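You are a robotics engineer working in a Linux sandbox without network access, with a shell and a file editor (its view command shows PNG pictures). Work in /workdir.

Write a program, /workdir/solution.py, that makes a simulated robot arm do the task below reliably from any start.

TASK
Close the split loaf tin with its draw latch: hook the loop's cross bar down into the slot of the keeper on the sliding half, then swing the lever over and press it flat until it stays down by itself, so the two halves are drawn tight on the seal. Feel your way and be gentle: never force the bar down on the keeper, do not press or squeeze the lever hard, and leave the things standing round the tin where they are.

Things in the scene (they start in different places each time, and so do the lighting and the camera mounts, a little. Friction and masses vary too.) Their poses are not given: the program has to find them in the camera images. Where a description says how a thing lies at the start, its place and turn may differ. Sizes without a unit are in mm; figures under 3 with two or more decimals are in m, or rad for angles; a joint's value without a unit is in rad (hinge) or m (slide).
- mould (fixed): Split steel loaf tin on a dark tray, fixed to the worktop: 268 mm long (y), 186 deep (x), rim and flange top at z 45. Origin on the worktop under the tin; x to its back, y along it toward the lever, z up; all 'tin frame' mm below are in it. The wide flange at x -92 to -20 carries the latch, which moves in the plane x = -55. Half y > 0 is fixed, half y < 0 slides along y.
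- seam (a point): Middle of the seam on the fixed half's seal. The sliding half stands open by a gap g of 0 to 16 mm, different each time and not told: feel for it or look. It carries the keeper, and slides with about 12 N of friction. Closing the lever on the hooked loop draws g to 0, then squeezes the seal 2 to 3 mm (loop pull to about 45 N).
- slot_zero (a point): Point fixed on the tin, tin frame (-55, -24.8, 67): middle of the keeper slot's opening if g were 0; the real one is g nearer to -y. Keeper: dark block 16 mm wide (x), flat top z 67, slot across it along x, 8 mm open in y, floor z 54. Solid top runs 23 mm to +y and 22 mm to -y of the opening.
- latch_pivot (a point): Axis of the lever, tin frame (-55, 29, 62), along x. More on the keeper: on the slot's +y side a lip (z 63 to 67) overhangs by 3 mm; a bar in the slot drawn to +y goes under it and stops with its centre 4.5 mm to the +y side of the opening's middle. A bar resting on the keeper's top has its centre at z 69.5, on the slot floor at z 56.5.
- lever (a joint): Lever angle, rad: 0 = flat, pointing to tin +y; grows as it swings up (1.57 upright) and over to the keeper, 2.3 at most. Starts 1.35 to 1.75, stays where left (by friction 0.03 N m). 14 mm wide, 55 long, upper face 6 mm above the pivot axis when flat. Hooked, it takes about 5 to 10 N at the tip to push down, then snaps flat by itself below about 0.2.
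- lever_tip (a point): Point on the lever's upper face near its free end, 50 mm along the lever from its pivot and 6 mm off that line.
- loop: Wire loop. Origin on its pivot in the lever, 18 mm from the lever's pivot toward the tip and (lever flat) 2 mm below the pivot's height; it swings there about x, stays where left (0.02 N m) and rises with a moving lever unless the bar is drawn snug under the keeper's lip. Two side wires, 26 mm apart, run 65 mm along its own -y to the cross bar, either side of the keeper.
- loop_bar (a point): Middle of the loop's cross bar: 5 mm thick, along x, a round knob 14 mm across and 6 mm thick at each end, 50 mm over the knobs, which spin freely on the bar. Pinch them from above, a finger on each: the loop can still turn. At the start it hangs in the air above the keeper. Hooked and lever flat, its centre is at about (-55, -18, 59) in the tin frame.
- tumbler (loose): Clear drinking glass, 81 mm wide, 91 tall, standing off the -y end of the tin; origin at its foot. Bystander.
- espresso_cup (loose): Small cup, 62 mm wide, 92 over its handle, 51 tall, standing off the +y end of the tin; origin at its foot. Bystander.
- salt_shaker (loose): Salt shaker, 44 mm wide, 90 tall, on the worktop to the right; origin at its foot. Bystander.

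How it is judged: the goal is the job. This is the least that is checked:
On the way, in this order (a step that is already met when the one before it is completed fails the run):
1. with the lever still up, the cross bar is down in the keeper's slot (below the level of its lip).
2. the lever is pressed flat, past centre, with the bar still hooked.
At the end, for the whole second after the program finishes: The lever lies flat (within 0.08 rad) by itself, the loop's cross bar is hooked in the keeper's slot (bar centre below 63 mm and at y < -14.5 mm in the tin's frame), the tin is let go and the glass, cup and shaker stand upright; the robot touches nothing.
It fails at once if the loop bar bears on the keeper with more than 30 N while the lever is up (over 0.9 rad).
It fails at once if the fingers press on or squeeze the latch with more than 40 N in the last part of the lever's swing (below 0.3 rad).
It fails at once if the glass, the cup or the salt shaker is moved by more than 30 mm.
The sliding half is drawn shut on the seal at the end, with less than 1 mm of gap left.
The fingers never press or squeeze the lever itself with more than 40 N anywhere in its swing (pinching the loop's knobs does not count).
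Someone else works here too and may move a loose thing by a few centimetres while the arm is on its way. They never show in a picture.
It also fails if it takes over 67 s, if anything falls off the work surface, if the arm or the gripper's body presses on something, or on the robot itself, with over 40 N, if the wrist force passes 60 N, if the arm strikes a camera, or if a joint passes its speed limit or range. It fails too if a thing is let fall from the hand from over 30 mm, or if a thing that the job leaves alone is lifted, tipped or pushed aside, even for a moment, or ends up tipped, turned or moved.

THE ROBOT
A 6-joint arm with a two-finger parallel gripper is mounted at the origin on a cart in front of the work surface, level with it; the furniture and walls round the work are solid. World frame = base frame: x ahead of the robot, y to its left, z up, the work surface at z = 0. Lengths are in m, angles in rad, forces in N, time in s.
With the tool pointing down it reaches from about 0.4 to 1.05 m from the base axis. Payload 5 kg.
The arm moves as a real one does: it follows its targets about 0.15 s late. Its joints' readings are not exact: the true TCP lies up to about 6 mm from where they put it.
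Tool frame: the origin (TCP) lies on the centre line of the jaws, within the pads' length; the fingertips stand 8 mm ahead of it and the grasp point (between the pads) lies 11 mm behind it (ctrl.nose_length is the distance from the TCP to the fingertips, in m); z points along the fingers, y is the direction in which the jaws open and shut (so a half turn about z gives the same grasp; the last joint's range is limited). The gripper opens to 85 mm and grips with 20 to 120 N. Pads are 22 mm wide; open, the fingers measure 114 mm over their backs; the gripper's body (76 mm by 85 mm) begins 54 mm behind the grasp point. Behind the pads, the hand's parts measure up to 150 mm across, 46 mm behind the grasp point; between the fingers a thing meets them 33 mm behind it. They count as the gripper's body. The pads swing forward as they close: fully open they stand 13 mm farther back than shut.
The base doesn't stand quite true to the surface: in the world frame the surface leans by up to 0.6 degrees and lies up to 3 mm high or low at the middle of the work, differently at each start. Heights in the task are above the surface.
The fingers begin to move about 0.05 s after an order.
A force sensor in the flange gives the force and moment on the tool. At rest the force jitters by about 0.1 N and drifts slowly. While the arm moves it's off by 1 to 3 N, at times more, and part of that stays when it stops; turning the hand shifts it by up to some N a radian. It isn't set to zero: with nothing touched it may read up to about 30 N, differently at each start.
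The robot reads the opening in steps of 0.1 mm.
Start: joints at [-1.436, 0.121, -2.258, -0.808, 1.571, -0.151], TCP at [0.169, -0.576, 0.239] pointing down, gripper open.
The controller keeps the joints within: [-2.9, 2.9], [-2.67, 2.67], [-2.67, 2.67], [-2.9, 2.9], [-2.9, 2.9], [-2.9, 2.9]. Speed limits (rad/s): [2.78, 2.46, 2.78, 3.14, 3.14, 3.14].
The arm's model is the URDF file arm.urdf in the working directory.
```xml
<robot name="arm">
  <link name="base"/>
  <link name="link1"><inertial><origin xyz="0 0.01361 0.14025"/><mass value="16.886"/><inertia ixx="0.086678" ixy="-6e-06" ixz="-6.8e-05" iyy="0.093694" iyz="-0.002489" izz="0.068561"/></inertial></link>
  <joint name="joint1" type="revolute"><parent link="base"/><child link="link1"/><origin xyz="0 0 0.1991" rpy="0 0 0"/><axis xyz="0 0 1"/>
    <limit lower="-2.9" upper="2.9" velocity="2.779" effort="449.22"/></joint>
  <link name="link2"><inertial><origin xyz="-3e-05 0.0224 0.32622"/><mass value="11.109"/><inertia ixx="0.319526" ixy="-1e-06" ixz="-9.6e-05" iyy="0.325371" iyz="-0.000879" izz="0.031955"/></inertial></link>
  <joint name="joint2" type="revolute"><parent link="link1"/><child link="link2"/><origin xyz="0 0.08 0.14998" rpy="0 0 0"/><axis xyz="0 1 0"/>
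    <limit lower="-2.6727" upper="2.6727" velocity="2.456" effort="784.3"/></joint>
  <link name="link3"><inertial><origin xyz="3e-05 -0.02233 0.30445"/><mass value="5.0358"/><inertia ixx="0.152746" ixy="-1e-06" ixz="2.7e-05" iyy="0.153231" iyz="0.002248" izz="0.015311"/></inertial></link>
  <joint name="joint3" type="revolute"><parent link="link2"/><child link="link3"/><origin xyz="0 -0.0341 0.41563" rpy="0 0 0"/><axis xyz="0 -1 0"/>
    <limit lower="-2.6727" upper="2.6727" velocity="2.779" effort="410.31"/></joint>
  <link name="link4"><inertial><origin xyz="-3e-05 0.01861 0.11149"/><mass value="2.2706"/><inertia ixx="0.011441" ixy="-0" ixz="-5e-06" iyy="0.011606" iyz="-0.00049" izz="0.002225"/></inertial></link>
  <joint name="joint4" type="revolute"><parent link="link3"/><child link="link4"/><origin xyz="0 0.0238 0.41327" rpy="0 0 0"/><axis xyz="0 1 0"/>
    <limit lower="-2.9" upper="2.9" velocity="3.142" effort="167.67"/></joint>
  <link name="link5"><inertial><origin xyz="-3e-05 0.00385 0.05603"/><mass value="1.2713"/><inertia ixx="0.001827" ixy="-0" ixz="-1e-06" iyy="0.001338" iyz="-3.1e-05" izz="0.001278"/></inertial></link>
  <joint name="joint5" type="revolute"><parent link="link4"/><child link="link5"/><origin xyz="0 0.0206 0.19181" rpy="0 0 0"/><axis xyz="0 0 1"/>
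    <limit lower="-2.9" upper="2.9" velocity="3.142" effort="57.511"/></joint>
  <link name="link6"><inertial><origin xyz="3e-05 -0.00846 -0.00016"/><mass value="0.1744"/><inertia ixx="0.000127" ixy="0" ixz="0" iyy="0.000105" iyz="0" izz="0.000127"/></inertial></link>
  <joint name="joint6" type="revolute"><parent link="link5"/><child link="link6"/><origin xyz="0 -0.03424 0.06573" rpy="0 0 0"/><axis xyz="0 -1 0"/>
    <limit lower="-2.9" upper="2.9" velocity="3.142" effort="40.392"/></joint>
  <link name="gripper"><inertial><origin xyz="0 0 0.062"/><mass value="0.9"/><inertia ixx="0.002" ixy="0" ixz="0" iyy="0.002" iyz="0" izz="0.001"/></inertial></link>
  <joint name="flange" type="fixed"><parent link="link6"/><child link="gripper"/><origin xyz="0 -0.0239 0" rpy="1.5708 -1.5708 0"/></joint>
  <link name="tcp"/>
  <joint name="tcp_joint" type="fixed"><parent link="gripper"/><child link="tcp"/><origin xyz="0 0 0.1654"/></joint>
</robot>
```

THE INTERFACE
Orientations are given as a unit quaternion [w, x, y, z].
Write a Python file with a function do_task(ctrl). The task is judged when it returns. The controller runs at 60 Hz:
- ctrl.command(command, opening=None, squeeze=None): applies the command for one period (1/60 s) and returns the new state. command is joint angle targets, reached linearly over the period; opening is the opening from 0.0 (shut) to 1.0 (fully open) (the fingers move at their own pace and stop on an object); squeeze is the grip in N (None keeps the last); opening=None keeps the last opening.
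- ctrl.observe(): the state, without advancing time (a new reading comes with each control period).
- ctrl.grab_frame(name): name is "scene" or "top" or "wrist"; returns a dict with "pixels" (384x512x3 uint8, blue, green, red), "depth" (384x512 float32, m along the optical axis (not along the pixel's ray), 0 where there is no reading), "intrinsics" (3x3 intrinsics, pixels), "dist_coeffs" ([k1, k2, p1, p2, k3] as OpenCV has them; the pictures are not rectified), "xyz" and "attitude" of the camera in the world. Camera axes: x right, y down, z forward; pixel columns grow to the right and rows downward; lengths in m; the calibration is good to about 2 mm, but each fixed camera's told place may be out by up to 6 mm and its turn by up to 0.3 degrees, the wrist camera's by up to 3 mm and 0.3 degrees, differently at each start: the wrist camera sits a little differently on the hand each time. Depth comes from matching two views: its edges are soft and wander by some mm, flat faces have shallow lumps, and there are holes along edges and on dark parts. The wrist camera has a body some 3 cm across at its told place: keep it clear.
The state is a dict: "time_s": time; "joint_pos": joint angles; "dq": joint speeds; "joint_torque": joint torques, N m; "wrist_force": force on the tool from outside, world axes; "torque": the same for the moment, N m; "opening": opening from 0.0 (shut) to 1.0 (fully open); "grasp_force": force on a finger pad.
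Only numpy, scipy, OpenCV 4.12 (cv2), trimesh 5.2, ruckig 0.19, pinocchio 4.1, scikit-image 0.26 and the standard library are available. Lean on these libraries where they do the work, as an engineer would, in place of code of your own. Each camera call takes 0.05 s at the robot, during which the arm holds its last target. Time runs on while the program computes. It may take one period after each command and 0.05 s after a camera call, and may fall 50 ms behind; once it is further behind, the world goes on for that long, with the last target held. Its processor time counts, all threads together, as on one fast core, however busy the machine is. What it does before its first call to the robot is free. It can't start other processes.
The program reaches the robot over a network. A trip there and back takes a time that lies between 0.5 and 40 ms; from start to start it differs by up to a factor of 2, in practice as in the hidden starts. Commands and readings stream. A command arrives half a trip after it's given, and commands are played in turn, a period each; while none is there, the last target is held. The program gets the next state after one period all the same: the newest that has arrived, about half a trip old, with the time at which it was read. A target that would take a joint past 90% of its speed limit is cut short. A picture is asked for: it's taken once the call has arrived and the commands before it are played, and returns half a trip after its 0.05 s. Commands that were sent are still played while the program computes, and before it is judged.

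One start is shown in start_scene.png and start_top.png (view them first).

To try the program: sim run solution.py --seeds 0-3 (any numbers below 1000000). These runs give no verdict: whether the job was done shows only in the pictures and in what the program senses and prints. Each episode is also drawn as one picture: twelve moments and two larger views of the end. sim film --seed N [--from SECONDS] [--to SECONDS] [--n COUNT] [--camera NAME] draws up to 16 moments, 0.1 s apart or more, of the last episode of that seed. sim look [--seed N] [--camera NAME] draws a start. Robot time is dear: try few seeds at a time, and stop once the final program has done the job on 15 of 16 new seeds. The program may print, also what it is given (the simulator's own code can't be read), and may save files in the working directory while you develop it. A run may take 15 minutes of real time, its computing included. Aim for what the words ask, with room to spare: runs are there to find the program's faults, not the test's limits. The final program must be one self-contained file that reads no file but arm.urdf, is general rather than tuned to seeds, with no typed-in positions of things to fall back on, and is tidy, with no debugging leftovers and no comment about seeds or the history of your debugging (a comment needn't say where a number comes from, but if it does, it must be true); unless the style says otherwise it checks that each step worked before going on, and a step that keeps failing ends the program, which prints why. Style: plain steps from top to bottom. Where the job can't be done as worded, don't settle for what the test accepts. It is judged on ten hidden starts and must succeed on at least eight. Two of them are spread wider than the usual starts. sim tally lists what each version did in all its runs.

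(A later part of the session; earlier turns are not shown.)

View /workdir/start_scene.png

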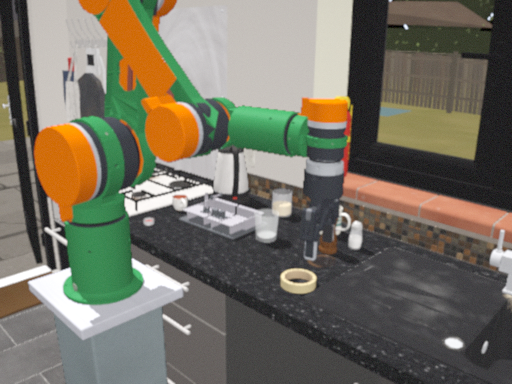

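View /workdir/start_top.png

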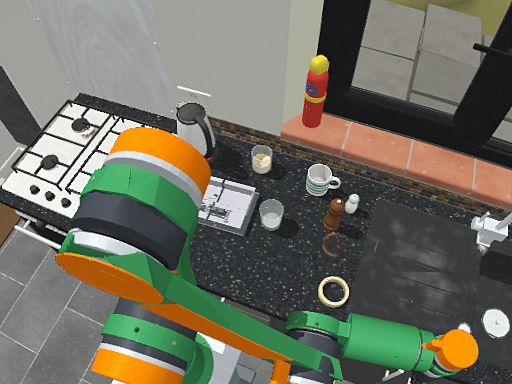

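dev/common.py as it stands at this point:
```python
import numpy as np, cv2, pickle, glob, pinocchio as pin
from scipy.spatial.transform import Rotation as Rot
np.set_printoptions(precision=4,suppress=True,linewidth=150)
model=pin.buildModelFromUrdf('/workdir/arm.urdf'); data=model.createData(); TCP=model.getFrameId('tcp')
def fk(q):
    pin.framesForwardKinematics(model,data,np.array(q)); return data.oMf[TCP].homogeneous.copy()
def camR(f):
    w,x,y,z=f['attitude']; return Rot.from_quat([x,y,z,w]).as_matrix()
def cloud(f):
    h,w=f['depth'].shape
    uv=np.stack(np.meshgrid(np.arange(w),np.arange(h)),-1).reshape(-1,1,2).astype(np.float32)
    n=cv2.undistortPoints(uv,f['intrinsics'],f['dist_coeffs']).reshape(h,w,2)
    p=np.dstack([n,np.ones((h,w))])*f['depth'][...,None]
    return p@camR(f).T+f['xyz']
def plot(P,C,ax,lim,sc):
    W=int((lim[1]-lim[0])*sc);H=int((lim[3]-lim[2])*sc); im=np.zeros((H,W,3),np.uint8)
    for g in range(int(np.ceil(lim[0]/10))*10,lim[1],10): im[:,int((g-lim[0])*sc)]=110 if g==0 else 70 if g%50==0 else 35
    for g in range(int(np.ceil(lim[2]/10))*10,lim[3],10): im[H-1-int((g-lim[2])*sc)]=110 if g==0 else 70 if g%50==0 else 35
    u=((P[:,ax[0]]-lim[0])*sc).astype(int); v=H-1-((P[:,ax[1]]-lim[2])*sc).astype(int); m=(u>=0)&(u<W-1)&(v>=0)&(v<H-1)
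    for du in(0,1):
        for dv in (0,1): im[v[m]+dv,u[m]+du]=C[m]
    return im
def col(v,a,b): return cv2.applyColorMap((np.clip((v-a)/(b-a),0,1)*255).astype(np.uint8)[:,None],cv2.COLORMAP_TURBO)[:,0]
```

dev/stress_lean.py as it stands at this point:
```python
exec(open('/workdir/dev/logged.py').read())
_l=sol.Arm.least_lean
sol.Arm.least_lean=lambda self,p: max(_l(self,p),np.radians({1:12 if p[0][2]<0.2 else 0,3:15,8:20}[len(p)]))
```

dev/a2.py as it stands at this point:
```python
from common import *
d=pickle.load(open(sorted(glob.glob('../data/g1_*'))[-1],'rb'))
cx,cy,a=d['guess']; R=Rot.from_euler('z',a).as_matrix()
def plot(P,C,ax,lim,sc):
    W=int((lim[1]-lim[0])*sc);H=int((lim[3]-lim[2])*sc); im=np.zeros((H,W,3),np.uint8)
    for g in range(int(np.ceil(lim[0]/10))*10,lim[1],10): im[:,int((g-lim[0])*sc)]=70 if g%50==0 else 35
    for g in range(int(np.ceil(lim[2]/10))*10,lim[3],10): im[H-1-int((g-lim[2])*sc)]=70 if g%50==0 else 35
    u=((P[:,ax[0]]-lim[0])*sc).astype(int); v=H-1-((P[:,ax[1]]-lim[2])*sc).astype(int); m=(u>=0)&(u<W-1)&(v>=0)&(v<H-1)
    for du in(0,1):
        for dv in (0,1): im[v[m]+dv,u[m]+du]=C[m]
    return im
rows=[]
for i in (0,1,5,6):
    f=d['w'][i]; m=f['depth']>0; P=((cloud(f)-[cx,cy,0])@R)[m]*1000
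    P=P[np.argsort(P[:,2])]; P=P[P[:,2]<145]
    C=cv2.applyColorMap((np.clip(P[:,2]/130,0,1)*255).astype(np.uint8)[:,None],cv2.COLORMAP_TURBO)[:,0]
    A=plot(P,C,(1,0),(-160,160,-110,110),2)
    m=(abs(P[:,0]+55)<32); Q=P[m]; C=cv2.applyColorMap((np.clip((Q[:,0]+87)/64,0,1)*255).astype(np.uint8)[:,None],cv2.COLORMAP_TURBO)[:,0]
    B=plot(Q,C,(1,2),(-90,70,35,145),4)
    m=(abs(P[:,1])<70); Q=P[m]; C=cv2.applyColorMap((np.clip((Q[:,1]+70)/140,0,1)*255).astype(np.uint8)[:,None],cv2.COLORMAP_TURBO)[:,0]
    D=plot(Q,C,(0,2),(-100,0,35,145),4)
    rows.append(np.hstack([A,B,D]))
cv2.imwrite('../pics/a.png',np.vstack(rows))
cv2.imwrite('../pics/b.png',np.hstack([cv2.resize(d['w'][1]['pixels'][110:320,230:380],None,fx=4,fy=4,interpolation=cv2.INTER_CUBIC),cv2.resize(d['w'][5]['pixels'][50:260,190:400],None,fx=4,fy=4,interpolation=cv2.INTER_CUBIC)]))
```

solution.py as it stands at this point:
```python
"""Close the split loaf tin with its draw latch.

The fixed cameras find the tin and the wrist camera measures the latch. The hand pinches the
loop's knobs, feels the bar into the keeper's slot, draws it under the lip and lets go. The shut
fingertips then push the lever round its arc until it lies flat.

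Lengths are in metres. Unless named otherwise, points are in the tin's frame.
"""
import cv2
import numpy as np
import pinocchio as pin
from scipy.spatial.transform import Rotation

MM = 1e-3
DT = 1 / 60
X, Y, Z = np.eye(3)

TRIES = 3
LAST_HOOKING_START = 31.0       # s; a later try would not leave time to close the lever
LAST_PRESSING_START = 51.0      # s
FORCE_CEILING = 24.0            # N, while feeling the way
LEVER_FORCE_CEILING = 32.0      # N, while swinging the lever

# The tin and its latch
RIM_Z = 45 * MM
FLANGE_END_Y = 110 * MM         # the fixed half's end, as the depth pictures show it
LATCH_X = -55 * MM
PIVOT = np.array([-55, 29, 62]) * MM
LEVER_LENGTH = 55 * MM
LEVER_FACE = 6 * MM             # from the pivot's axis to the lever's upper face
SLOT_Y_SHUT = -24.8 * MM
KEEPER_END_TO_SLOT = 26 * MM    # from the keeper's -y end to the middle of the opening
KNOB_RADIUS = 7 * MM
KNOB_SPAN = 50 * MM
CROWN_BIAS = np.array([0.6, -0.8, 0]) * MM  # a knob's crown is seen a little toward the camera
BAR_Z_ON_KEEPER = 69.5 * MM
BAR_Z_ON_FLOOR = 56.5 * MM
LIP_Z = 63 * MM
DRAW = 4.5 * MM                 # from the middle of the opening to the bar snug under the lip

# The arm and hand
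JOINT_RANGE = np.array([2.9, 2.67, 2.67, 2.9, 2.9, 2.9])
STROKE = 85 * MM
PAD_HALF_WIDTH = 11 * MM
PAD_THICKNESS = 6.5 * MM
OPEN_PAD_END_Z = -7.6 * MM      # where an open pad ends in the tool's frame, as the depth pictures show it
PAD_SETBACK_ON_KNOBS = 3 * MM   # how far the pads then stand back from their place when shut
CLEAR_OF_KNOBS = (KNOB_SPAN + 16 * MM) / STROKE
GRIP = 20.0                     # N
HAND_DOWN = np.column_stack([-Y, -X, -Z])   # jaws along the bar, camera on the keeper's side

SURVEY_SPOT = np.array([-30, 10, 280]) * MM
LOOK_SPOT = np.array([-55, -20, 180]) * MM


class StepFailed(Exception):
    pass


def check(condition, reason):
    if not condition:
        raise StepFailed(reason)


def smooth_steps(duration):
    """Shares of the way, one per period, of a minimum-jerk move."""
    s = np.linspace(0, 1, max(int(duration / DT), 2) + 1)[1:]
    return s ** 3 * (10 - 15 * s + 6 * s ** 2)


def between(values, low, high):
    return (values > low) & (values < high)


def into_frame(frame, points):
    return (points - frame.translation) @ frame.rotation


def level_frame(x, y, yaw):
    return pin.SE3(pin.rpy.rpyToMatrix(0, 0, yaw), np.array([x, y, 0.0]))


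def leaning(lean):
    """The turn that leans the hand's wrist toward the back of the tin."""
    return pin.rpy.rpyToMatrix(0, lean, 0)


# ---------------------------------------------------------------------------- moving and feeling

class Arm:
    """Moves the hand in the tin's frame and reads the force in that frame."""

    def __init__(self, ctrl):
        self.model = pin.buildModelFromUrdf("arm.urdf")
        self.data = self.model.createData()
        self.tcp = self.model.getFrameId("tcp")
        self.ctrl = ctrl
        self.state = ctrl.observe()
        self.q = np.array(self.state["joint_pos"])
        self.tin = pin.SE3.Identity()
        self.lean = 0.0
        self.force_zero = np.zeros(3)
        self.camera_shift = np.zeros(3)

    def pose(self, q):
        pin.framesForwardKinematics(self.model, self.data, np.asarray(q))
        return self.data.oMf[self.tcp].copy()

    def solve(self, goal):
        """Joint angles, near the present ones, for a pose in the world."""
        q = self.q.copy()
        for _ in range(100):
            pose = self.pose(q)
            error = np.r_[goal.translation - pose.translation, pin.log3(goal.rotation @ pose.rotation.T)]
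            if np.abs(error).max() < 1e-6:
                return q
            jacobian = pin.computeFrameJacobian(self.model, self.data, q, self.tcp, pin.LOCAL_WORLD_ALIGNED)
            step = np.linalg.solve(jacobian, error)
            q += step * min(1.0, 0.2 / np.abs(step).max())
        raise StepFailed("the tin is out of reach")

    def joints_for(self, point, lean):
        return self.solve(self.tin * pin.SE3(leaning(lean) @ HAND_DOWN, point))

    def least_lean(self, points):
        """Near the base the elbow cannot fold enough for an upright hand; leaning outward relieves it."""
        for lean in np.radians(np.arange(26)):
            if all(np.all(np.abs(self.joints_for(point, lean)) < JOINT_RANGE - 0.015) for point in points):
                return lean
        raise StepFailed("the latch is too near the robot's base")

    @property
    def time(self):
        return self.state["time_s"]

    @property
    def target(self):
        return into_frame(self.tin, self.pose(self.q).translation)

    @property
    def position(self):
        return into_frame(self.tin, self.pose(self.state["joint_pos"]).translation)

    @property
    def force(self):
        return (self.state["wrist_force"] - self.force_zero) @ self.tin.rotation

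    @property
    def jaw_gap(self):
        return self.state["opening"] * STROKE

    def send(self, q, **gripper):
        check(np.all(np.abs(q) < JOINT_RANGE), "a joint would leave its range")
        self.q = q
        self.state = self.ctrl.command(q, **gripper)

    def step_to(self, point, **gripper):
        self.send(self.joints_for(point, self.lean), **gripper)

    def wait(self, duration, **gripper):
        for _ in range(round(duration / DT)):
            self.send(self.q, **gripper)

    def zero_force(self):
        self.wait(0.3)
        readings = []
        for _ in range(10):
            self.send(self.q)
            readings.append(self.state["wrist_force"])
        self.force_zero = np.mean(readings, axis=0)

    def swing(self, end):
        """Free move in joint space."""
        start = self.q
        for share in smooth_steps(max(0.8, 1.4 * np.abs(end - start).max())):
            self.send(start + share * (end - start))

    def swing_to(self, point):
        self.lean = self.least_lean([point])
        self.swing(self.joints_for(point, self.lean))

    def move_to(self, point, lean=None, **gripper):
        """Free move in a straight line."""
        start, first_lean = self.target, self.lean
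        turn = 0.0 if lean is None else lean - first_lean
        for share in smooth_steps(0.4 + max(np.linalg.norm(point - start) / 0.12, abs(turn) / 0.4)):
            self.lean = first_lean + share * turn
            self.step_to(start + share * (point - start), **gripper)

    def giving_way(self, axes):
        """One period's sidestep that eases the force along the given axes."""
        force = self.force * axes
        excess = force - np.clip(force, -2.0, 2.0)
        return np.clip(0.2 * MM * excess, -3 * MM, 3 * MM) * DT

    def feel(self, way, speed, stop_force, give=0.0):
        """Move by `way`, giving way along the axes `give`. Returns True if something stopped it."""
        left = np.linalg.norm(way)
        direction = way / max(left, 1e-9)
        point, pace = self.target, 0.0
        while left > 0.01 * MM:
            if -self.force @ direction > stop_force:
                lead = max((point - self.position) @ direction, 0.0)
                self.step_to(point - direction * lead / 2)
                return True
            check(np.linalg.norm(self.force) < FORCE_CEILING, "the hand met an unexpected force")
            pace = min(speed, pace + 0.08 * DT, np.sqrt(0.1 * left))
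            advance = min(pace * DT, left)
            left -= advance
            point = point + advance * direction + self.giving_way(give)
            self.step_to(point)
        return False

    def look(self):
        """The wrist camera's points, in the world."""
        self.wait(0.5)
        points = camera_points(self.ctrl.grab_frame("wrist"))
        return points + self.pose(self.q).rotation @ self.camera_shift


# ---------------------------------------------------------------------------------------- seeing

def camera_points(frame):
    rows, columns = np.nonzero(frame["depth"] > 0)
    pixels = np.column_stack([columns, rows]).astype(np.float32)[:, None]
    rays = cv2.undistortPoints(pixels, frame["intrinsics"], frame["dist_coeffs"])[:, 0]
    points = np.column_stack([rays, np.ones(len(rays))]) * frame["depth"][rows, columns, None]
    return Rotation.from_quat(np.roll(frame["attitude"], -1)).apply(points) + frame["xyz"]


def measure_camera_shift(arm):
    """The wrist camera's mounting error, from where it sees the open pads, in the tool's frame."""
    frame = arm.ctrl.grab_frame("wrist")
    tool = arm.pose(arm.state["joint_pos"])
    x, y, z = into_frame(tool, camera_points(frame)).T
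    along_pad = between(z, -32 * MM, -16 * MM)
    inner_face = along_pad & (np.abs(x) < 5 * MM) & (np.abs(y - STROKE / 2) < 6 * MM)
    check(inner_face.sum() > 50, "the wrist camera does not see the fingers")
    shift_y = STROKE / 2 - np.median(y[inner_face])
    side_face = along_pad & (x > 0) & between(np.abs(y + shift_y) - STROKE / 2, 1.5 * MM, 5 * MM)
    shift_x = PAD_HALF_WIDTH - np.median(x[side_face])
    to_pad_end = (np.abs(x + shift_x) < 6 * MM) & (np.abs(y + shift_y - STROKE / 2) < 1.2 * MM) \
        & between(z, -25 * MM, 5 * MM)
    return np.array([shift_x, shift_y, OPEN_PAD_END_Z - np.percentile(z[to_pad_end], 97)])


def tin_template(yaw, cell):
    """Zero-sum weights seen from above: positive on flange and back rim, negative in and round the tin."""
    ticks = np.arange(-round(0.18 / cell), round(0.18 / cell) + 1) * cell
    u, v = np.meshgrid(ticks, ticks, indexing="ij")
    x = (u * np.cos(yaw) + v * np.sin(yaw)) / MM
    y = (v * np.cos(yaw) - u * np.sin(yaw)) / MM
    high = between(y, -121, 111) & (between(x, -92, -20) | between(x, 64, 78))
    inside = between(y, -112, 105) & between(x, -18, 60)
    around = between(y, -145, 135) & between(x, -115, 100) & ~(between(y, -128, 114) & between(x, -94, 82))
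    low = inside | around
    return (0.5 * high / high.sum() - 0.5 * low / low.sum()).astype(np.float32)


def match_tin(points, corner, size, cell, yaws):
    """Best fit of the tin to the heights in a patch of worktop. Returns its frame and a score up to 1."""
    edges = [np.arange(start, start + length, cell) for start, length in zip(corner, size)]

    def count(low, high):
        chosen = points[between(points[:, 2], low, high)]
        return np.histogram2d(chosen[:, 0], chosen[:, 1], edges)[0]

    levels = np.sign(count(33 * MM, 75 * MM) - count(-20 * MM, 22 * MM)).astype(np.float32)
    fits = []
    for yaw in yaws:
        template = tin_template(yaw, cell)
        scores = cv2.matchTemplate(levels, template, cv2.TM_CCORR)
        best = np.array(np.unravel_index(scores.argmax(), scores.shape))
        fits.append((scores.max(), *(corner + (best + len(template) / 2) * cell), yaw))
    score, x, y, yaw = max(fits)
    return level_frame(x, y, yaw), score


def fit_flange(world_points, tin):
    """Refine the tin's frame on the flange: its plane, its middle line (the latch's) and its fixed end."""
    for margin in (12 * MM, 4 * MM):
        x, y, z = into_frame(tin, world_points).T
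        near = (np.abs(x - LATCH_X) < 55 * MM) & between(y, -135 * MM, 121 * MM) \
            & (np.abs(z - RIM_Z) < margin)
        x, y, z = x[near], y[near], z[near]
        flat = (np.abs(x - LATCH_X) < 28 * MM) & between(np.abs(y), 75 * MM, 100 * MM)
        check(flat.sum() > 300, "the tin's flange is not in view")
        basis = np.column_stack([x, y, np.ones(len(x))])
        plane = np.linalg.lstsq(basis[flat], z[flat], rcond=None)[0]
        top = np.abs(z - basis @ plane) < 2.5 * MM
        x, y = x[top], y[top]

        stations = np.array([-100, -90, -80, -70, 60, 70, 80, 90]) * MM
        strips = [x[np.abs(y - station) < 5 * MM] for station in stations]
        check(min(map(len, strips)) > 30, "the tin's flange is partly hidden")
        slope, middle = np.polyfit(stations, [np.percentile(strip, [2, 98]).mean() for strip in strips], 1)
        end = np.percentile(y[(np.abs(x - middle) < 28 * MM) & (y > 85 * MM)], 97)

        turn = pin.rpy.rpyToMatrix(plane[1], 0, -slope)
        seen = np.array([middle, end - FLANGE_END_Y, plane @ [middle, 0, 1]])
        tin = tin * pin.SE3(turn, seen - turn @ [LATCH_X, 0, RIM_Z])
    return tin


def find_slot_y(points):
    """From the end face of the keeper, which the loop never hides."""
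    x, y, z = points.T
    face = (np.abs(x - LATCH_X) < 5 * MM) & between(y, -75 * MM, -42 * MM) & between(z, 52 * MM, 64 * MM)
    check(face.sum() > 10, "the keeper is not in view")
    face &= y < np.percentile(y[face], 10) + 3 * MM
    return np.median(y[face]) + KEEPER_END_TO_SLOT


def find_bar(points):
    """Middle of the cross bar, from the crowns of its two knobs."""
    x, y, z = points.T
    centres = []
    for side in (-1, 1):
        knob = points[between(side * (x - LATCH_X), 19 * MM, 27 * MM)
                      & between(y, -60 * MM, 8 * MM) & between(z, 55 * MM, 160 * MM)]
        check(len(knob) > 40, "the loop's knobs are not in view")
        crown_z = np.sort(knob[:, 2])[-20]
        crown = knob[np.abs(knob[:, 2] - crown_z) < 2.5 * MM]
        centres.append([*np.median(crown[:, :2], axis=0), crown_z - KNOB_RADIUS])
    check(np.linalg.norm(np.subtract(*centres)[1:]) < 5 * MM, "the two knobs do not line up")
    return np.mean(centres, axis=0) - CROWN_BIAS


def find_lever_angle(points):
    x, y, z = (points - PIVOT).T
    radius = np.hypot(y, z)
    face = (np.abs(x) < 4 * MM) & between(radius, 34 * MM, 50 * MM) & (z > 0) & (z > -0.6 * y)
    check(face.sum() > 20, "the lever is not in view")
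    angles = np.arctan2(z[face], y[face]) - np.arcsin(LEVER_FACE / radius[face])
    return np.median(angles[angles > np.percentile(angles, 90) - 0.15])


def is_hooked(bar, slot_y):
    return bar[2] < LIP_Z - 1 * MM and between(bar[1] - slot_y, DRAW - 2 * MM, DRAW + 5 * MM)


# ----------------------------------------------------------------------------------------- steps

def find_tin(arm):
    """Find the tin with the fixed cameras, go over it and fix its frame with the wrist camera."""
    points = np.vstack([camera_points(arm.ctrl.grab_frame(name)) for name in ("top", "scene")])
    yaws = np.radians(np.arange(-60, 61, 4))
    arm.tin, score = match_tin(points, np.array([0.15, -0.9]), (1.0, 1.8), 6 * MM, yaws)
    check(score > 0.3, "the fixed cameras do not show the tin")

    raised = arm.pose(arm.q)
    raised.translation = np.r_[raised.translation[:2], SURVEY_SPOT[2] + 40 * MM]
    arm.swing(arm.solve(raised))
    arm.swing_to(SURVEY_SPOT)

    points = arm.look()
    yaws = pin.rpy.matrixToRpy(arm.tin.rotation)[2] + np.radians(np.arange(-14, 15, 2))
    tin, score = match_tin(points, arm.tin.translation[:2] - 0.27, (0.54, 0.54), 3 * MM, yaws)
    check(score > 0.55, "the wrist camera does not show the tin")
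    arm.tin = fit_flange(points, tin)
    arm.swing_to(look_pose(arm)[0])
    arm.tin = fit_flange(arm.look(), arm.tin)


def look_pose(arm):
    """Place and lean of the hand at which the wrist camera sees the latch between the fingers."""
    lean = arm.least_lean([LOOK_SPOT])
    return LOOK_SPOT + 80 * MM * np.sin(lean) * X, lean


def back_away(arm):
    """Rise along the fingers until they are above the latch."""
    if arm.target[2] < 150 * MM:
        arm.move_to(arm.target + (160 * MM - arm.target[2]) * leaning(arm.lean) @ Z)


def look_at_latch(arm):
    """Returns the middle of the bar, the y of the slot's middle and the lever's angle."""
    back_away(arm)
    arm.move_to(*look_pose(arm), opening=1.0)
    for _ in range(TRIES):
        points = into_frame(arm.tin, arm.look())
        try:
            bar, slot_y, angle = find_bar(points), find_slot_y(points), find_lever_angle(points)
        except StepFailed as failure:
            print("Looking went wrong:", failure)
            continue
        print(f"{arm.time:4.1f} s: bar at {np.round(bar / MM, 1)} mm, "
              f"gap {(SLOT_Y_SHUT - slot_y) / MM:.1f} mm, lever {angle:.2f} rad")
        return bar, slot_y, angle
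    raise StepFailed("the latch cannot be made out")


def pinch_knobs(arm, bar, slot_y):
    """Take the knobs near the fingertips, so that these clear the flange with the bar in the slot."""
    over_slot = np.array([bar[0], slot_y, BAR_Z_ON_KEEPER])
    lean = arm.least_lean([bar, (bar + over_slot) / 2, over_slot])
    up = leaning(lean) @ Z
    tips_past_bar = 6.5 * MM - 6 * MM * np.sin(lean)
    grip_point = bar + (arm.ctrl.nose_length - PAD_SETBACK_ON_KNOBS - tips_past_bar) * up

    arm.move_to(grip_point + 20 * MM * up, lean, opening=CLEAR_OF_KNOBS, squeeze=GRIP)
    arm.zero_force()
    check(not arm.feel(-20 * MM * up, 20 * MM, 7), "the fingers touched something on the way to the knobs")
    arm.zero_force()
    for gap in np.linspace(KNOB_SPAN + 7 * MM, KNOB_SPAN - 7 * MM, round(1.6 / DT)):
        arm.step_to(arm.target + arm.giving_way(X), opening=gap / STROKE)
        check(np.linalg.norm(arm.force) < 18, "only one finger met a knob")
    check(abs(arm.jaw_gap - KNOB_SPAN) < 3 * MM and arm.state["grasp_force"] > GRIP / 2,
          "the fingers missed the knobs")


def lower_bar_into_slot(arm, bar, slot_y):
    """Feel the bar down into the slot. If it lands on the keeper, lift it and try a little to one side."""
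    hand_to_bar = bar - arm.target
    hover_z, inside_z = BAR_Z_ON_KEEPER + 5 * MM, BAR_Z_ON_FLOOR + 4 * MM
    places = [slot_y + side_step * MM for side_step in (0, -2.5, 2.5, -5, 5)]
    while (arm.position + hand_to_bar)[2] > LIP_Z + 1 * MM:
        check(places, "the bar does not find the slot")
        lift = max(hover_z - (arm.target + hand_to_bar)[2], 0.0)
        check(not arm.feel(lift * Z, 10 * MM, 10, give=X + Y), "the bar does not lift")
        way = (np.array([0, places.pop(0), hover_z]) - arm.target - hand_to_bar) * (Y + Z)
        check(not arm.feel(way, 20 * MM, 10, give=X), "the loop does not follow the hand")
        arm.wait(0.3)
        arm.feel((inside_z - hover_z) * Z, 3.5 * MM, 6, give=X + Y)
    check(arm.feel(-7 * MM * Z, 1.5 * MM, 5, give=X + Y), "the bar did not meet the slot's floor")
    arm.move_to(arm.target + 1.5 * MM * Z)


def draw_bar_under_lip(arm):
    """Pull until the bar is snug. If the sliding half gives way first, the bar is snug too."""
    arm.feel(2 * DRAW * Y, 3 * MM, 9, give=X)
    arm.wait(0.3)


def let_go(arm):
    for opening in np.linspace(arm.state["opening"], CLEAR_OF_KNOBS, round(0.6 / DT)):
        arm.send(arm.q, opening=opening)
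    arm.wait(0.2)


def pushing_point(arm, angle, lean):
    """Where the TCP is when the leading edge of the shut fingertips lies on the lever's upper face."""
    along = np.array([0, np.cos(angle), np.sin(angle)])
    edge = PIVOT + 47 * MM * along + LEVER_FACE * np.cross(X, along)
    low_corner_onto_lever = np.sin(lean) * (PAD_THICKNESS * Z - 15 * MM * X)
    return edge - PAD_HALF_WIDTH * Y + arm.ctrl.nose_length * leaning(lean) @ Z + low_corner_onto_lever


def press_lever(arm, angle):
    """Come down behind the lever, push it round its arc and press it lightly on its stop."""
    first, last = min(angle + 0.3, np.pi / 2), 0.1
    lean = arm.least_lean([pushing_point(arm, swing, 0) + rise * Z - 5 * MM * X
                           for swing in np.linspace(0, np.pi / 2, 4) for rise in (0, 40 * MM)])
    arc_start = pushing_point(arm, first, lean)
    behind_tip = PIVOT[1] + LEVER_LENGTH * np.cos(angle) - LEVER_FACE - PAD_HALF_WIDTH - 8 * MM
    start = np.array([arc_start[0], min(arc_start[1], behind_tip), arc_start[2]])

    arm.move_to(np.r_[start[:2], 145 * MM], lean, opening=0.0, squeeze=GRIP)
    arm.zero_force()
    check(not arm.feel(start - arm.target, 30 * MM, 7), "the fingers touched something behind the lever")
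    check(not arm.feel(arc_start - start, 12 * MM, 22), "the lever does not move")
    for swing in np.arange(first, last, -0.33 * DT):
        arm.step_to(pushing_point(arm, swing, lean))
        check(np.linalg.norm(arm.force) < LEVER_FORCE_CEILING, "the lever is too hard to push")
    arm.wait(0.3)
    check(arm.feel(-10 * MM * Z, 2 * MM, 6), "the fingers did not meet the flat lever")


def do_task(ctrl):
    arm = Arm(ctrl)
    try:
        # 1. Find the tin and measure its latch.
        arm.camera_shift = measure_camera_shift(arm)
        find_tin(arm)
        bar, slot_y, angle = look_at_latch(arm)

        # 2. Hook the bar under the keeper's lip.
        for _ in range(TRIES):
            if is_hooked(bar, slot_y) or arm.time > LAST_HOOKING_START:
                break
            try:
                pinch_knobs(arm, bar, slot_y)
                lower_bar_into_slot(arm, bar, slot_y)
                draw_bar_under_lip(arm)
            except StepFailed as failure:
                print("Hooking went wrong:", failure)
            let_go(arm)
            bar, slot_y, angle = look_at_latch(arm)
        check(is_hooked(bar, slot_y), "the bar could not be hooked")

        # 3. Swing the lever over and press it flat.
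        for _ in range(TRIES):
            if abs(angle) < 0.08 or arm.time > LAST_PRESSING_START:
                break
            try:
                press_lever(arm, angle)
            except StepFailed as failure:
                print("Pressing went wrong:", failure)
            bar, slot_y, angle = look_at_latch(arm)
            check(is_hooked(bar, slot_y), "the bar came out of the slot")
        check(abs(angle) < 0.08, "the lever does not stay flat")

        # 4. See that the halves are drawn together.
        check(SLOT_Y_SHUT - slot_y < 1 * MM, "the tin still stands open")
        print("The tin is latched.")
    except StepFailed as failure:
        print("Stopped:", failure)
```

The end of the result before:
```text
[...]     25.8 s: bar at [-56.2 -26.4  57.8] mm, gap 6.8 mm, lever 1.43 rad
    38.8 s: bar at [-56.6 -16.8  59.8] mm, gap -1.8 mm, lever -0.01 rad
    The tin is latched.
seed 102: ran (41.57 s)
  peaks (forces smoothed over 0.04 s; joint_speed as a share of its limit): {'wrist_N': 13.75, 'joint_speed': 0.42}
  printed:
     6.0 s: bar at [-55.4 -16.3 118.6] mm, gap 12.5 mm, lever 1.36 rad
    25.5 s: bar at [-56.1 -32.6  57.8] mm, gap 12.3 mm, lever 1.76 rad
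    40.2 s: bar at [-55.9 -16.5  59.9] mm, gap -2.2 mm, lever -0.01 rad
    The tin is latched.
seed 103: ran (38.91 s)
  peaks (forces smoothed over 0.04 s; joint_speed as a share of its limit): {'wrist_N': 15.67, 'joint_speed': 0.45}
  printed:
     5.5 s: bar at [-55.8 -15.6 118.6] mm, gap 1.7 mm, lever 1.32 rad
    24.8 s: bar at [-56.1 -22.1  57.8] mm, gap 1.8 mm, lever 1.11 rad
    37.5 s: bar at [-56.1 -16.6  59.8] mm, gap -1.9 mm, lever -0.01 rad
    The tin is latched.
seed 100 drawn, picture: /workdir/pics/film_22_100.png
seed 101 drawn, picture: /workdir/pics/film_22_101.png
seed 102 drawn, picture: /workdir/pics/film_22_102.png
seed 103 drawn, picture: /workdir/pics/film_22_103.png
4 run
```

```bash
cd /workdir; python - <<'E'
s=open('solution.py').read()
a=s.index("    lean = arm.least_lean([pushing_point"); b=s.index("    arm.move_to(np.r_[start[:2], 145")
s=s[:a]+'''    behind_tip = PIVOT[1] + LEVER_LENGTH * np.cos(angle) - LEVER_FACE - PAD_HALF_WIDTH - 8 * MM
    corners = [np.array([LATCH_X - 4 * MM, y, 120 * MM]) for y in (behind_tip, pushing_point(arm, 0, 0)[1])]
    lean = arm.least_lean(corners + [pushing_point(arm, first, 0) - 4 * MM * X])
    arc_start = pushing_point(arm, first, lean)
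    start = np.array([arc_start[0], min(arc_start[1], behind_tip), arc_start[2]])

'''+s[b:]
open('solution.py','w').write(s)
E
cat > dev/sweep.py <<'E'
from common import *
import sys,os,itertools; sys.path.insert(0,'/workdir'); os.chdir('..'); import solution as S
S.DT=1/8
bad=[]
def chk(c,r):
    if not c and ('range' in r): bad.append(r)
S.check=chk
class C:
    nose_length=.008
    def __init__(s): s.q=np.array([-1.436,.121,-2.258,-.808,1.571,-.151]); s.Q=[]
    def observe(s): return dict(joint_pos=s.q,wrist_force=np.zeros(3),opening=.6,grasp_force=20,time_s=0)
    def command(s,q,**k): s.q=q; s.Q.append(q); return s.observe()
for x in (.44,.46,.48,.52,.66):
  res=[]
  for y,yaw,(g,ang,bar) in itertools.product((-.18,0,.16),(-.5,0,.5),((0,.88,(-15,119)),(16,1.9,(-15,119)),(16,1.9,(-38,85)))):
    c=C(); a=S.Arm(c); a.tin=S.level_frame(x,y,yaw); bad.clear(); b=np.array([-55,*bar])*1e-3; sl=S.SLOT_Y_SHUT-g*1e-3
    try:
        r=a.pose(a.q); r.translation=np.r_[r.translation[:2],.32]; a.swing(a.solve(r)); a.swing_to(S.SURVEY_SPOT); a.swing_to(S.look_pose(a)[0]); a.move_to(*S.look_pose(a)); l0=a.lean
        S.pinch_knobs(a,b,sl); l1=a.lean; S.lower_bar_into_slot(a,b,sl); S.draw_bar_under_lip(a); S.back_away(a); a.move_to(*S.look_pose(a))
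        S.press_lever(a,ang); l2=a.lean; S.back_away(a); a.move_to(*S.look_pose(a))
        Q=np.array(c.Q); res.append([*np.degrees([l0,l1,l2]),*np.abs(Q).max(0)])
        if bad: print('BAD',x,y,yaw,g,np.abs(Q).max(0))
    except S.StepFailed as e: print(x,y,yaw,g,e)
  print(x,np.max(res,0))
E
cd dev; python sweep.py
```

```text
0.44 -0.18 0.5 0 the latch is too near the robot's base
0.44 -0.18 0.5 16 the latch is too near the robot's base
0.44 -0.18 0.5 16 the latch is too near the robot's base
0.44 [14.     22.     24.      1.436   0.5637  2.6659  1.4767  1.7734  2.3752]
0.46 [11.     18.     20.      1.436   0.6172  2.6661  1.6567  1.7304  2.3924]
0.48 [ 8.     14.     16.      1.436   0.6205  2.6601  1.6634  1.6647  2.3801]
0.52 [0.     3.     8.     1.436  0.6228 2.6593 1.6727 1.5875 2.3581]
0.66 [0.     0.     0.     1.436  0.7113 2.3563 1.3806 1.571  2.3   ]
```

```bash
cd /workdir; sed -i 's/    lean = arm.least_lean(\[LOOK_SPOT\])/    lean = arm.least_lean([LOOK_SPOT - 10 * MM * Z])/' solution.py; cd dev; python - <<'E'
s=open('sweep.py').read()
s=s.replace("s.q=q; s.Q.append(q);","s.q=q; s.Q.append(q); W.append((abs(q[2]),[f.name for f in traceback.extract_stack()[1:4]],a.target.round(3).tolist()));").replace("bad=[]","bad=[];W=[];import traceback").replace("  print(x,np.max(res,0))","  print(x,np.max(res,0),max(W)); W.clear()")
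open('sweep2.py','w').write(s)
E
python sweep2.py
```

```text
0.44 -0.18 0.5 0 the latch is too near the robot's base
0.44 -0.18 0.5 16 the latch is too near the robot's base
0.44 -0.18 0.5 16 the latch is too near the robot's base
0.44 [15.     22.     24.      1.436   0.5637  2.6659  1.4767  1.7734  2.3752] (np.float64(2.665908041335569), ['press_lever', 'feel', 'step_to'], [-0.058, 0.064, 0.073])
0.46 [12.     18.     20.      1.436   0.6172  2.6661  1.6567  1.7304  2.3924] (np.float64(2.666145069553097), ['back_away', 'move_to', 'step_to'], [-0.054, -0.032, 0.126])
0.48 [ 8.     14.     16.      1.436   0.6205  2.6598  1.6634  1.6647  2.3801] (np.float64(2.6597527565294876), ['press_lever', 'feel', 'step_to'], [-0.057, 0.064, 0.074])
0.52 [0.     3.     8.     1.436  0.6228 2.6593 1.6727 1.5875 2.3581] (np.float64(2.6593409787149764), ['pinch_knobs', 'move_to', 'step_to'], [-0.054, -0.033, 0.125])
0.66 [0.     0.     0.     1.436  0.7113 2.3563 1.3806 1.571  2.3   ] (np.float64(2.3562647916523143), ['back_away', 'move_to', 'step_to'], [-0.055, 0.064, 0.125])
```

```bash
cd /workdir; python - <<'E'
s=open('solution.py').read()
a=s.index("    def least_lean"); b=s.index("    @property\n    def time")
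s=s[:a]+'''    def least_lean(self, points):
        """The least lean at which the hand can reach the points and back away from them.

        Near the base the elbow cannot fold enough for an upright hand; leaning outward relieves it.
        """
        for lean in np.radians(np.arange(26)):
            up = leaning(lean) @ Z
            joints = (self.joints_for(point + rise * MM * up, lean) for point in points for rise in (0, 25, 50))
            if all(np.all(np.abs(q) < JOINT_RANGE - 0.015) for q in joints):
                return lean
        raise StepFailed("the latch is too near the robot's base")

'''+s[b:]
a=s.index("    corners = ["); b=s.index("    arc_start = pushing_point(arm, first, lean)")
s=s[:a]+'''    way_points = [pushing_point(arm, swing, 0) for swing in (first, first / 2, -0.1)]
    way_points.append(np.array([LATCH_X, behind_tip, way_points[0][2]]))
    lean = arm.least_lean([point - 4 * MM * X for point in way_points])
'''+s[b:]
open('solution.py','w').write(s)
E
cd dev; python sweep2.py
```

```text
0.44 -0.18 0.5 0 the latch is too near the robot's base
0.44 -0.18 0.5 16 the latch is too near the robot's base
0.44 -0.18 0.5 16 the latch is too near the robot's base
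0.44 0 0.5 0 the latch is too near the robot's base
0.44 0 0.5 16 the latch is too near the robot's base
0.44 0 0.5 16 the latch is too near the robot's base
0.44 [15.     22.     19.      1.436   0.5584  2.6546  1.4767  1.7734  2.3752] (np.float64(2.6570547136749245), ['draw_bar_under_lip', 'wait', 'send'], [-0.055, -0.032, 0.055])
0.46 [12.     18.     22.      1.436   0.6172  2.6551  1.6474  1.7304  2.3924] (np.float64(2.6551434921114923), ['back_away', 'move_to', 'step_to'], [-0.053, -0.032, 0.107])
0.48 [ 8.     14.     17.      1.436   0.6205  2.6557  1.6634  1.6647  2.3801] (np.float64(2.6557183944642944), ['lower_bar_into_slot', 'wait', 'send'], [-0.055, -0.041, 0.074])
0.52 [0.     4.     7.     1.436  0.6228 2.655  1.6727 1.5929 2.3581] (np.float64(2.6549570847078305), ['back_away', 'move_to', 'step_to'], [-0.055, -0.032, 0.126])
0.66 [0.     0.     0.     1.436  0.7113 2.3563 1.3806 1.571  2.3   ] (np.float64(2.3562647916523143), ['back_away', 'move_to', 'step_to'], [-0.055, 0.064, 0.125])
```

```bash
cd /workdir; python - <<'E'
s=open('solution.py').read()
s=s.replace("np.radians(np.arange(26))","np.radians(np.arange(31))")
s=s.replace("# how far the pads then stand back from their place when shut","# at this opening, from where they stand when shut")
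s=s.replace('''    """Take the knobs near the fingertips, so that these clear the flange with the bar in the slot."""
''','''    """Take the knobs near the fingertips, so that the flange lets the bar get below the lip."""
''')
s=s.replace('''    check(arm.feel(-7 * MM * Z, 1.5 * MM, 5, give=X + Y), "the bar did not meet the slot's floor")
''','''    # The slot's floor ends the descent or, if the hand leans far, a fingertip on the flange does.
    check(arm.feel(-7 * MM * Z, 1.5 * MM, 5, give=X + Y), "the bar did not meet the slot's floor")
''')
s=s.replace('''def find_lever_angle(points):
''','''def find_lever_angle(points):
    """From the lever's upper face; the blurred edge trails behind it, at smaller angles."""
''')
open('solution.py','w').write(s)
E
cat > dev/stress_retry.py <<'E'
exec(open('/workdir/dev/logged.py').read())
_d=sol.draw_bar_under_lip; n=[0,0]
def draw(arm):
    n[0]+=1
    if n[0]==1: raise sol.StepFailed('injected: no draw')
    _d(arm)
sol.draw_bar_under_lip=draw
_p=sol.pushing_point
def pp(arm,a,l):
    if 0.85<a<0.86 and not n[1] and sys._getframe(1).f_code.co_name=='press_lever': n[1]=1; raise sol.StepFailed('injected: half way')
    return _p(arm,a,l)
sol.pushing_point=pp
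E
sim run dev/stress_retry.py --seeds 17
```

```text
seed 17: ran (54.16 s, 0.14 s of it while the program computed)
  peaks (forces smoothed over 0.04 s; joint_speed as a share of its limit): {'wrist_N': 12.74, 'joint_speed': 0.42}
  printed:
     5.9 s: bar at [-55.2 -24.3 112.7] mm, gap 2.1 mm, lever 1.51 rad
    Hooking went wrong: injected: no draw
    23.2 s: bar at [-56.3 -26.6  58.1] mm, gap 1.9 mm, lever 1.36 rad
    34.4 s: bar at [-56.5 -22.8  57.9] mm, gap 2.0 mm, lever 1.09 rad
    Pressing went wrong: injected: half way
    41.0 s: bar at [-56.3 -21.4  60.2] mm, gap 0.8 mm, lever 0.90 rad
    52.7 s: bar at [-56.5 -17.4  60. ] mm, gap -1.0 mm, lever -0.01 rad
    The tin is latched.
    /workdir/data/run_179922102640.pkl
seed 17 drawn, picture: /workdir/pics/film_23_17.png
1 run
```

```bash
cd /workdir; sim run solution.py --seeds 200-207 | grep -v drawn
```

```text
seed 200: ran (39.46 s, 0.05 s of it while the program computed)
  peaks (forces smoothed over 0.04 s; joint_speed as a share of its limit): {'wrist_N': 12.47, 'joint_speed': 0.42}
  printed:
     6.5 s: bar at [-56.3 -21.3 114.4] mm, gap 0.5 mm, lever 1.44 rad
    26.1 s: bar at [-55.9 -20.8  57.2] mm, gap 0.4 mm, lever 0.94 rad
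    38.1 s: bar at [-56.3 -17.4  60.1] mm, gap -1.4 mm, lever -0.00 rad
    The tin is latched.
seed 201: ran (41.08 s)
  peaks (forces smoothed over 0.04 s; joint_speed as a share of its limit): {'wrist_N': 12.31, 'joint_speed': 0.42}
  printed:
     6.2 s: bar at [-55.3 -13.3 123.9] mm, gap 12.3 mm, lever 1.36 rad
    25.8 s: bar at [-56.3 -32.7  58.1] mm, gap 12.2 mm, lever 1.71 rad
    39.7 s: bar at [-56.3 -18.1  59.9] mm, gap -0.0 mm, lever -0.00 rad
    The tin is latched.
seed 202: ran (38.33 s, 0.11 s of it while the program computed)
  peaks (forces smoothed over 0.04 s; joint_speed as a share of its limit): {'wrist_N': 13.93, 'joint_speed': 0.42}
  printed:
     5.9 s: bar at [-55.4 -28.9 106.2] mm, gap 1.6 mm, lever 1.60 rad
    24.7 s: bar at [-56.  -21.7  57.9] mm, gap 1.5 mm, lever 1.03 rad
    37.0 s: bar at [-56.  -17.1  59.9] mm, gap -1.1 mm, lever -0.00 rad
    The tin is latched.
seed 203: ran (40.82 s)
  peaks (forces smoothed over 0.04 s; joint_speed as a share of its limit): {'wrist_N': 11.55, 'joint_speed': 0.42}
  printed:
     6.0 s: bar at [-55.7 -18.9 117.3] mm, gap 11.7 mm, lever 1.41 rad
    25.8 s: bar at [-56.3 -31.3  57.6] mm, gap 11.6 mm, lever 1.66 rad
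    39.5 s: bar at [-56.6 -17.9  59.9] mm, gap -0.8 mm, lever -0.00 rad
    The tin is latched.
seed 204: ran (40.16 s, 0.08 s of it while the program computed)
  peaks (forces smoothed over 0.04 s; joint_speed as a share of its limit): {'wrist_N': 12.78, 'joint_speed': 0.42}
  printed:
     6.5 s: bar at [-55.6 -26.  109.2] mm, gap 6.5 mm, lever 1.56 rad
    25.9 s: bar at [-56.1 -27.1  57.5] mm, gap 7.1 mm, lever 1.42 rad
    38.8 s: bar at [-56.8 -16.9  60. ] mm, gap -1.5 mm, lever -0.01 rad
    The tin is latched.
seed 205: ran (39.32 s)
  peaks (forces smoothed over 0.04 s; joint_speed as a share of its limit): {'wrist_N': 13.42, 'joint_speed': 0.42}
  printed:
     6.0 s: bar at [-55.6 -21.3 115.1] mm, gap 2.1 mm, lever 1.46 rad
    25.4 s: bar at [-56.5 -22.3  57.7] mm, gap 2.1 mm, lever 1.10 rad
    38.0 s: bar at [-56.  -17.   59.7] mm, gap -1.2 mm, lever -0.01 rad
    The tin is latched.
seed 206: ran (40.15 s)
  peaks (forces smoothed over 0.04 s; joint_speed as a share of its limit): {'wrist_N': 13.03, 'joint_speed': 0.42}
  printed:
     6.0 s: bar at [-56.  -25.4 112.1] mm, gap 8.5 mm, lever 1.57 rad
    25.2 s: bar at [-56.5 -28.6  57.9] mm, gap 8.4 mm, lever 1.52 rad
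    38.8 s: bar at [-56.4 -17.6  60.3] mm, gap -1.1 mm, lever -0.01 rad
    The tin is latched.
seed 207: ran (40.11 s)
  peaks (forces smoothed over 0.04 s; joint_speed as a share of its limit): {'wrist_N': 15.48, 'joint_speed': 0.42}
  printed:
     6.0 s: bar at [-55.  -14.2 121. ] mm, gap 3.7 mm, lever 1.35 rad
    25.5 s: bar at [-56.  -24.3  57.9] mm, gap 3.7 mm, lever 1.26 rad
    38.8 s: bar at [-56.1 -16.5  59.6] mm, gap -2.2 mm, lever -0.01 rad
    The tin is latched.
8 run
```

```bash
cd /workdir; sim run solution.py --seeds 208-215 | grep -v drawn; python - <<'E'
import cv2,glob,numpy as np,os
ims=[];tops=[]
for s in range(200,216):
    im=cv2.imread(max(glob.glob(f'pics/film_*_{s}.png'),key=os.path.getmtime))
    w=im[760:1090,170:470].copy(); cv2.putText(w,str(s),(5,25),0,.8,(0,255,255),2); ims.append(cv2.resize(w,(240,264)))
    tops.append(cv2.resize(im[790:1040,780:1080],(240,200)))
cv2.imwrite('pics/b.png',np.vstack([np.hstack(ims[:8]),np.hstack(tops[:8]),np.hstack(ims[8:]),np.hstack(tops[8:])]))
E
sim tally solution.py
```

View /workdir/pics/b.png

```text
seed 208: ran (38.55 s, 0.05 s of it while the program computed)
  peaks (forces smoothed over 0.04 s; joint_speed as a share of its limit): {'wrist_N': 14.32, 'joint_speed': 0.42}
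  printed:
     6.3 s: bar at [-55.2 -32.3 100.7] mm, gap -0.4 mm, lever 1.70 rad
    25.1 s: bar at [-55.8 -20.1  58.1] mm, gap -0.4 mm, lever 0.91 rad
    37.2 s: bar at [-55.9 -17.   59.6] mm, gap -1.7 mm, lever -0.01 rad
    The tin is latched.
seed 209: ran (40.03 s, 0.11 s of it while the program computed)
  peaks (forces smoothed over 0.04 s; joint_speed as a share of its limit): {'wrist_N': 12.95, 'joint_speed': 0.42}
  printed:
     6.9 s: bar at [-54.9 -23.6 114. ] mm, gap 1.7 mm, lever 1.54 rad
    26.3 s: bar at [-55.5 -21.9  57.6] mm, gap 1.3 mm, lever 1.05 rad
    38.7 s: bar at [-55.7 -17.3  59.8] mm, gap -1.5 mm, lever -0.01 rad
    The tin is latched.
seed 210: ran (41.52 s, 0.06 s of it while the program computed)
  peaks (forces smoothed over 0.04 s; joint_speed as a share of its limit): {'wrist_N': 13.52, 'joint_speed': 0.42}
  printed:
     6.0 s: bar at [-55.4 -22.2 115.7] mm, gap 13.9 mm, lever 1.52 rad
    25.4 s: bar at [-56.3 -34.2  58. ] mm, gap 13.7 mm, lever 1.83 rad
    40.1 s: bar at [-56.  -17.3  59.9] mm, gap -1.3 mm, lever 0.00 rad
    The tin is latched.
seed 211: ran (38.34 s)
  peaks (forces smoothed over 0.04 s; joint_speed as a share of its limit): {'wrist_N': 13.77, 'joint_speed': 0.42}
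  printed:
     5.9 s: bar at [-55.4 -18.3 118. ] mm, gap 0.2 mm, lever 1.41 rad
    25.0 s: bar at [-56.2 -20.6  57.7] mm, gap 0.5 mm, lever 0.97 rad
    37.0 s: bar at [-55.7 -17.   60.3] mm, gap -1.9 mm, lever -0.00 rad
    The tin is latched.
seed 212: ran (39.38 s, 0.11 s of it while the program computed)
  peaks (forces smoothed over 0.04 s; joint_speed as a share of its limit): {'wrist_N': 12.18, 'joint_speed': 0.43}
  printed:
     5.9 s: bar at [-56.1 -20.1 117.2] mm, gap 4.3 mm, lever 1.45 rad
    25.0 s: bar at [-56.5 -24.8  57.7] mm, gap 4.5 mm, lever 1.25 rad
    38.0 s: bar at [-56.5 -17.5  59.8] mm, gap -1.1 mm, lever -0.00 rad
    The tin is latched.
seed 213: ran (39.15 s, 0.07 s of it while the program computed)
  peaks (forces smoothed over 0.04 s; joint_speed as a share of its limit): {'wrist_N': 12.49, 'joint_speed': 0.42}
  printed:
     6.2 s: bar at [-55.5 -31.1 105.4] mm, gap 6.3 mm, lever 1.70 rad
    25.2 s: bar at [-55.7 -26.6  57.8] mm, gap 6.3 mm, lever 1.37 rad
    37.8 s: bar at [-56.  -17.7  59.9] mm, gap -1.3 mm, lever -0.00 rad
    The tin is latched.
seed 214: ran (39.15 s, 0.05 s of it while the program computed)
  peaks (forces smoothed over 0.04 s; joint_speed as a share of its limit): {'wrist_N': 12.3, 'joint_speed': 0.46}
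  printed:
     6.0 s: bar at [-55.5 -31.3 102.5] mm, gap 7.8 mm, lever 1.66 rad
    24.6 s: bar at [-55.9 -27.8  57.9] mm, gap 7.8 mm, lever 1.50 rad
    37.8 s: bar at [-56.2 -17.3  60. ] mm, gap -1.3 mm, lever -0.00 rad
    The tin is latched.
seed 215: ran (40.8 s, 0.05 s of it while the program computed)
  peaks (forces smoothed over 0.04 s; joint_speed as a share of its limit): {'wrist_N': 12.82, 'joint_speed': 0.46}
  printed:
     5.7 s: bar at [-55.  -14.7 121.2] mm, gap 10.9 mm, lever 1.35 rad
    25.2 s: bar at [-56.1 -31.4  57.8] mm, gap 11.1 mm, lever 1.66 rad
    39.4 s: bar at [-55.8 -17.9  59.7] mm, gap -1.3 mm, lever -0.01 rad
    The tin is latched.
8 run
version 1, dev/grab0.py: 2 runs, on seeds 0-1; peak wrist force 0 N, highest fall 0 mm, largest shift of a thing to be left alone 0 mm
version 2, dev/grab1.py: 1 runs, on seeds 1; peak wrist force 2 N, highest fall 0 mm, largest shift of a thing to be left alone 0 mm
version 3, dev/logged.py: 1 runs, on seeds 1; peak wrist force 15 N, highest fall 0 mm, largest shift of a thing to be left alone 0 mm
version 4, dev/grab0.py: 10 runs, on seeds 11-12,14-15,17-18,20,25-26,29; peak wrist force 0 N, highest fall 0 mm, largest shift of a thing to be left alone 0 mm
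version 5, dev/logged.py: 1 runs, on seeds 25; peak wrist force 15 N, highest fall 0 mm, largest shift of a thing to be left alone 0 mm
version 6, dev/stress_lean.py: 1 runs, on seeds 11; peak wrist force 39 N, highest fall 0 mm, largest shift of a thing to be left alone 0 mm
version 7, dev/stress_slot.py: 1 runs, on seeds 20; peak wrist force 16 N, highest fall 0 mm, largest shift of a thing to be left alone 0 mm
version 8, dev/stress_lean.py: 1 runs, on seeds 11; peak wrist force 13 N, highest fall 0 mm, largest shift of a thing to be left alone 0 mm
version 9, solution.py: 4 runs, on seeds 100-103; peak wrist force 16 N, highest fall 0 mm, largest shift of a thing to be left alone 0 mm
version 10, dev/stress_retry.py: 1 runs, on seeds 17; peak wrist force 13 N, highest fall 0 mm, largest shift of a thing to be left alone 0 mm
version 11, solution.py as it stands: 16 runs, on seeds 200-215; peak wrist force 16 N, highest fall 0 mm, largest shift of a thing to be left alone 0 mm
```

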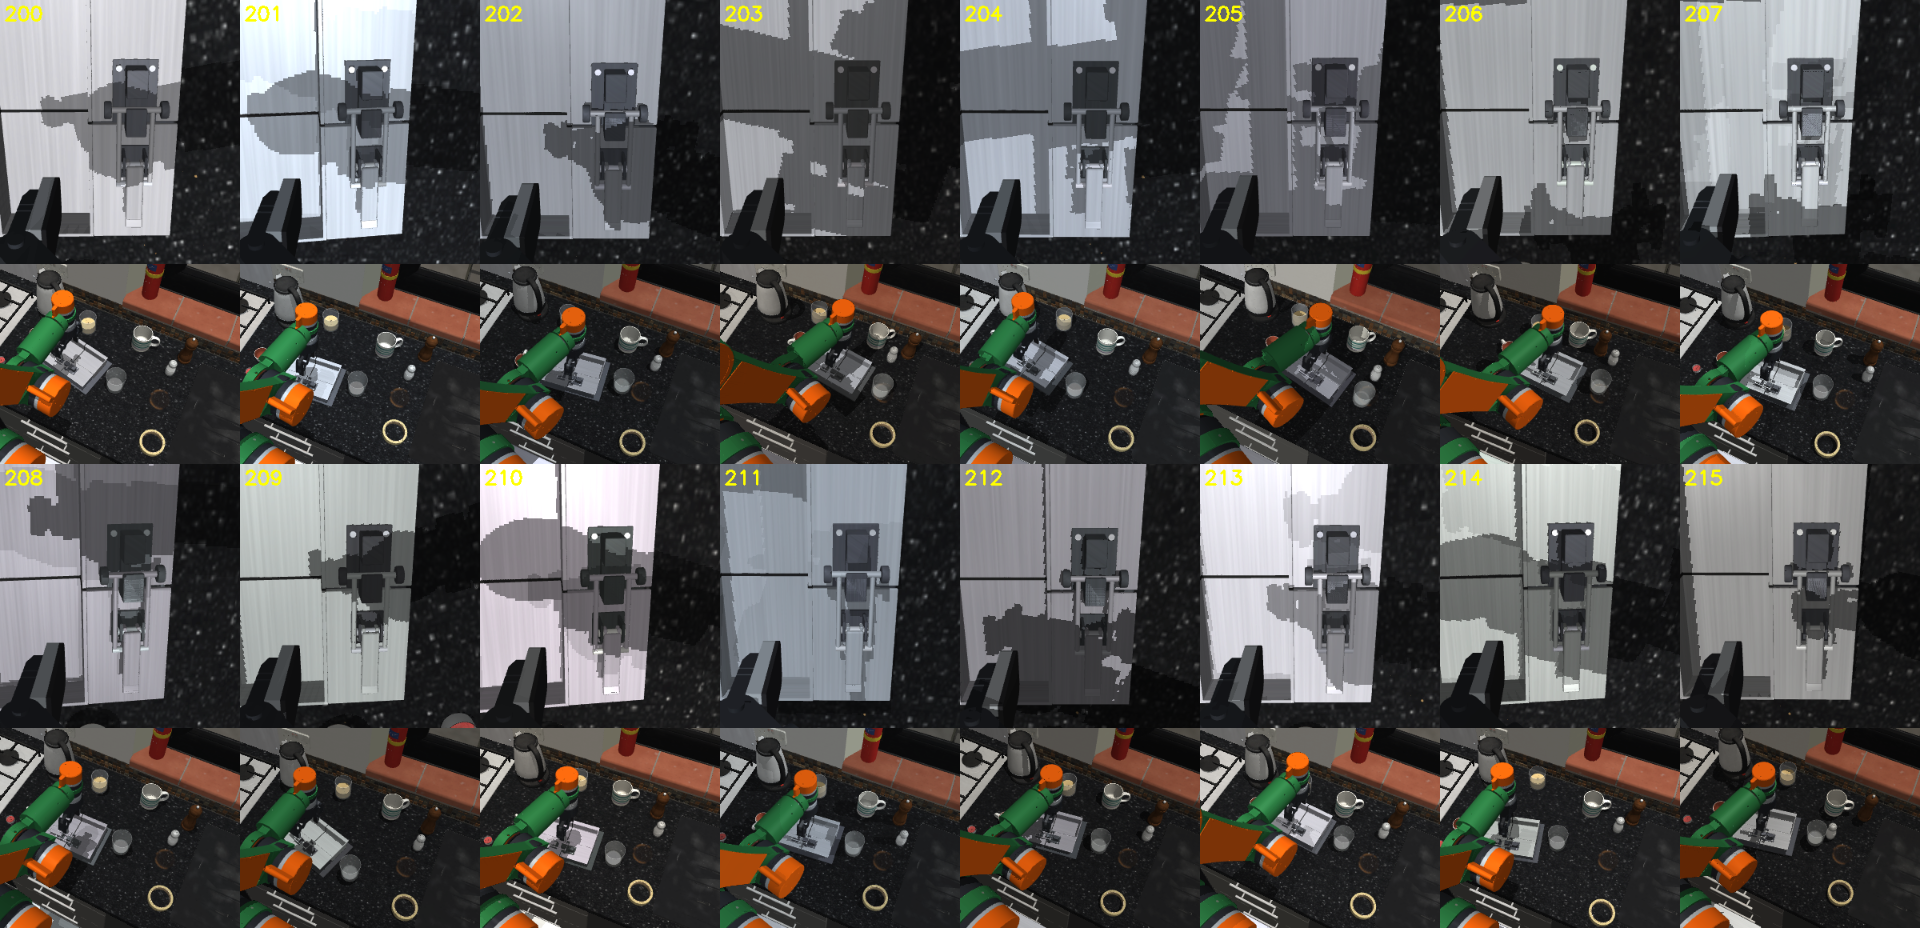

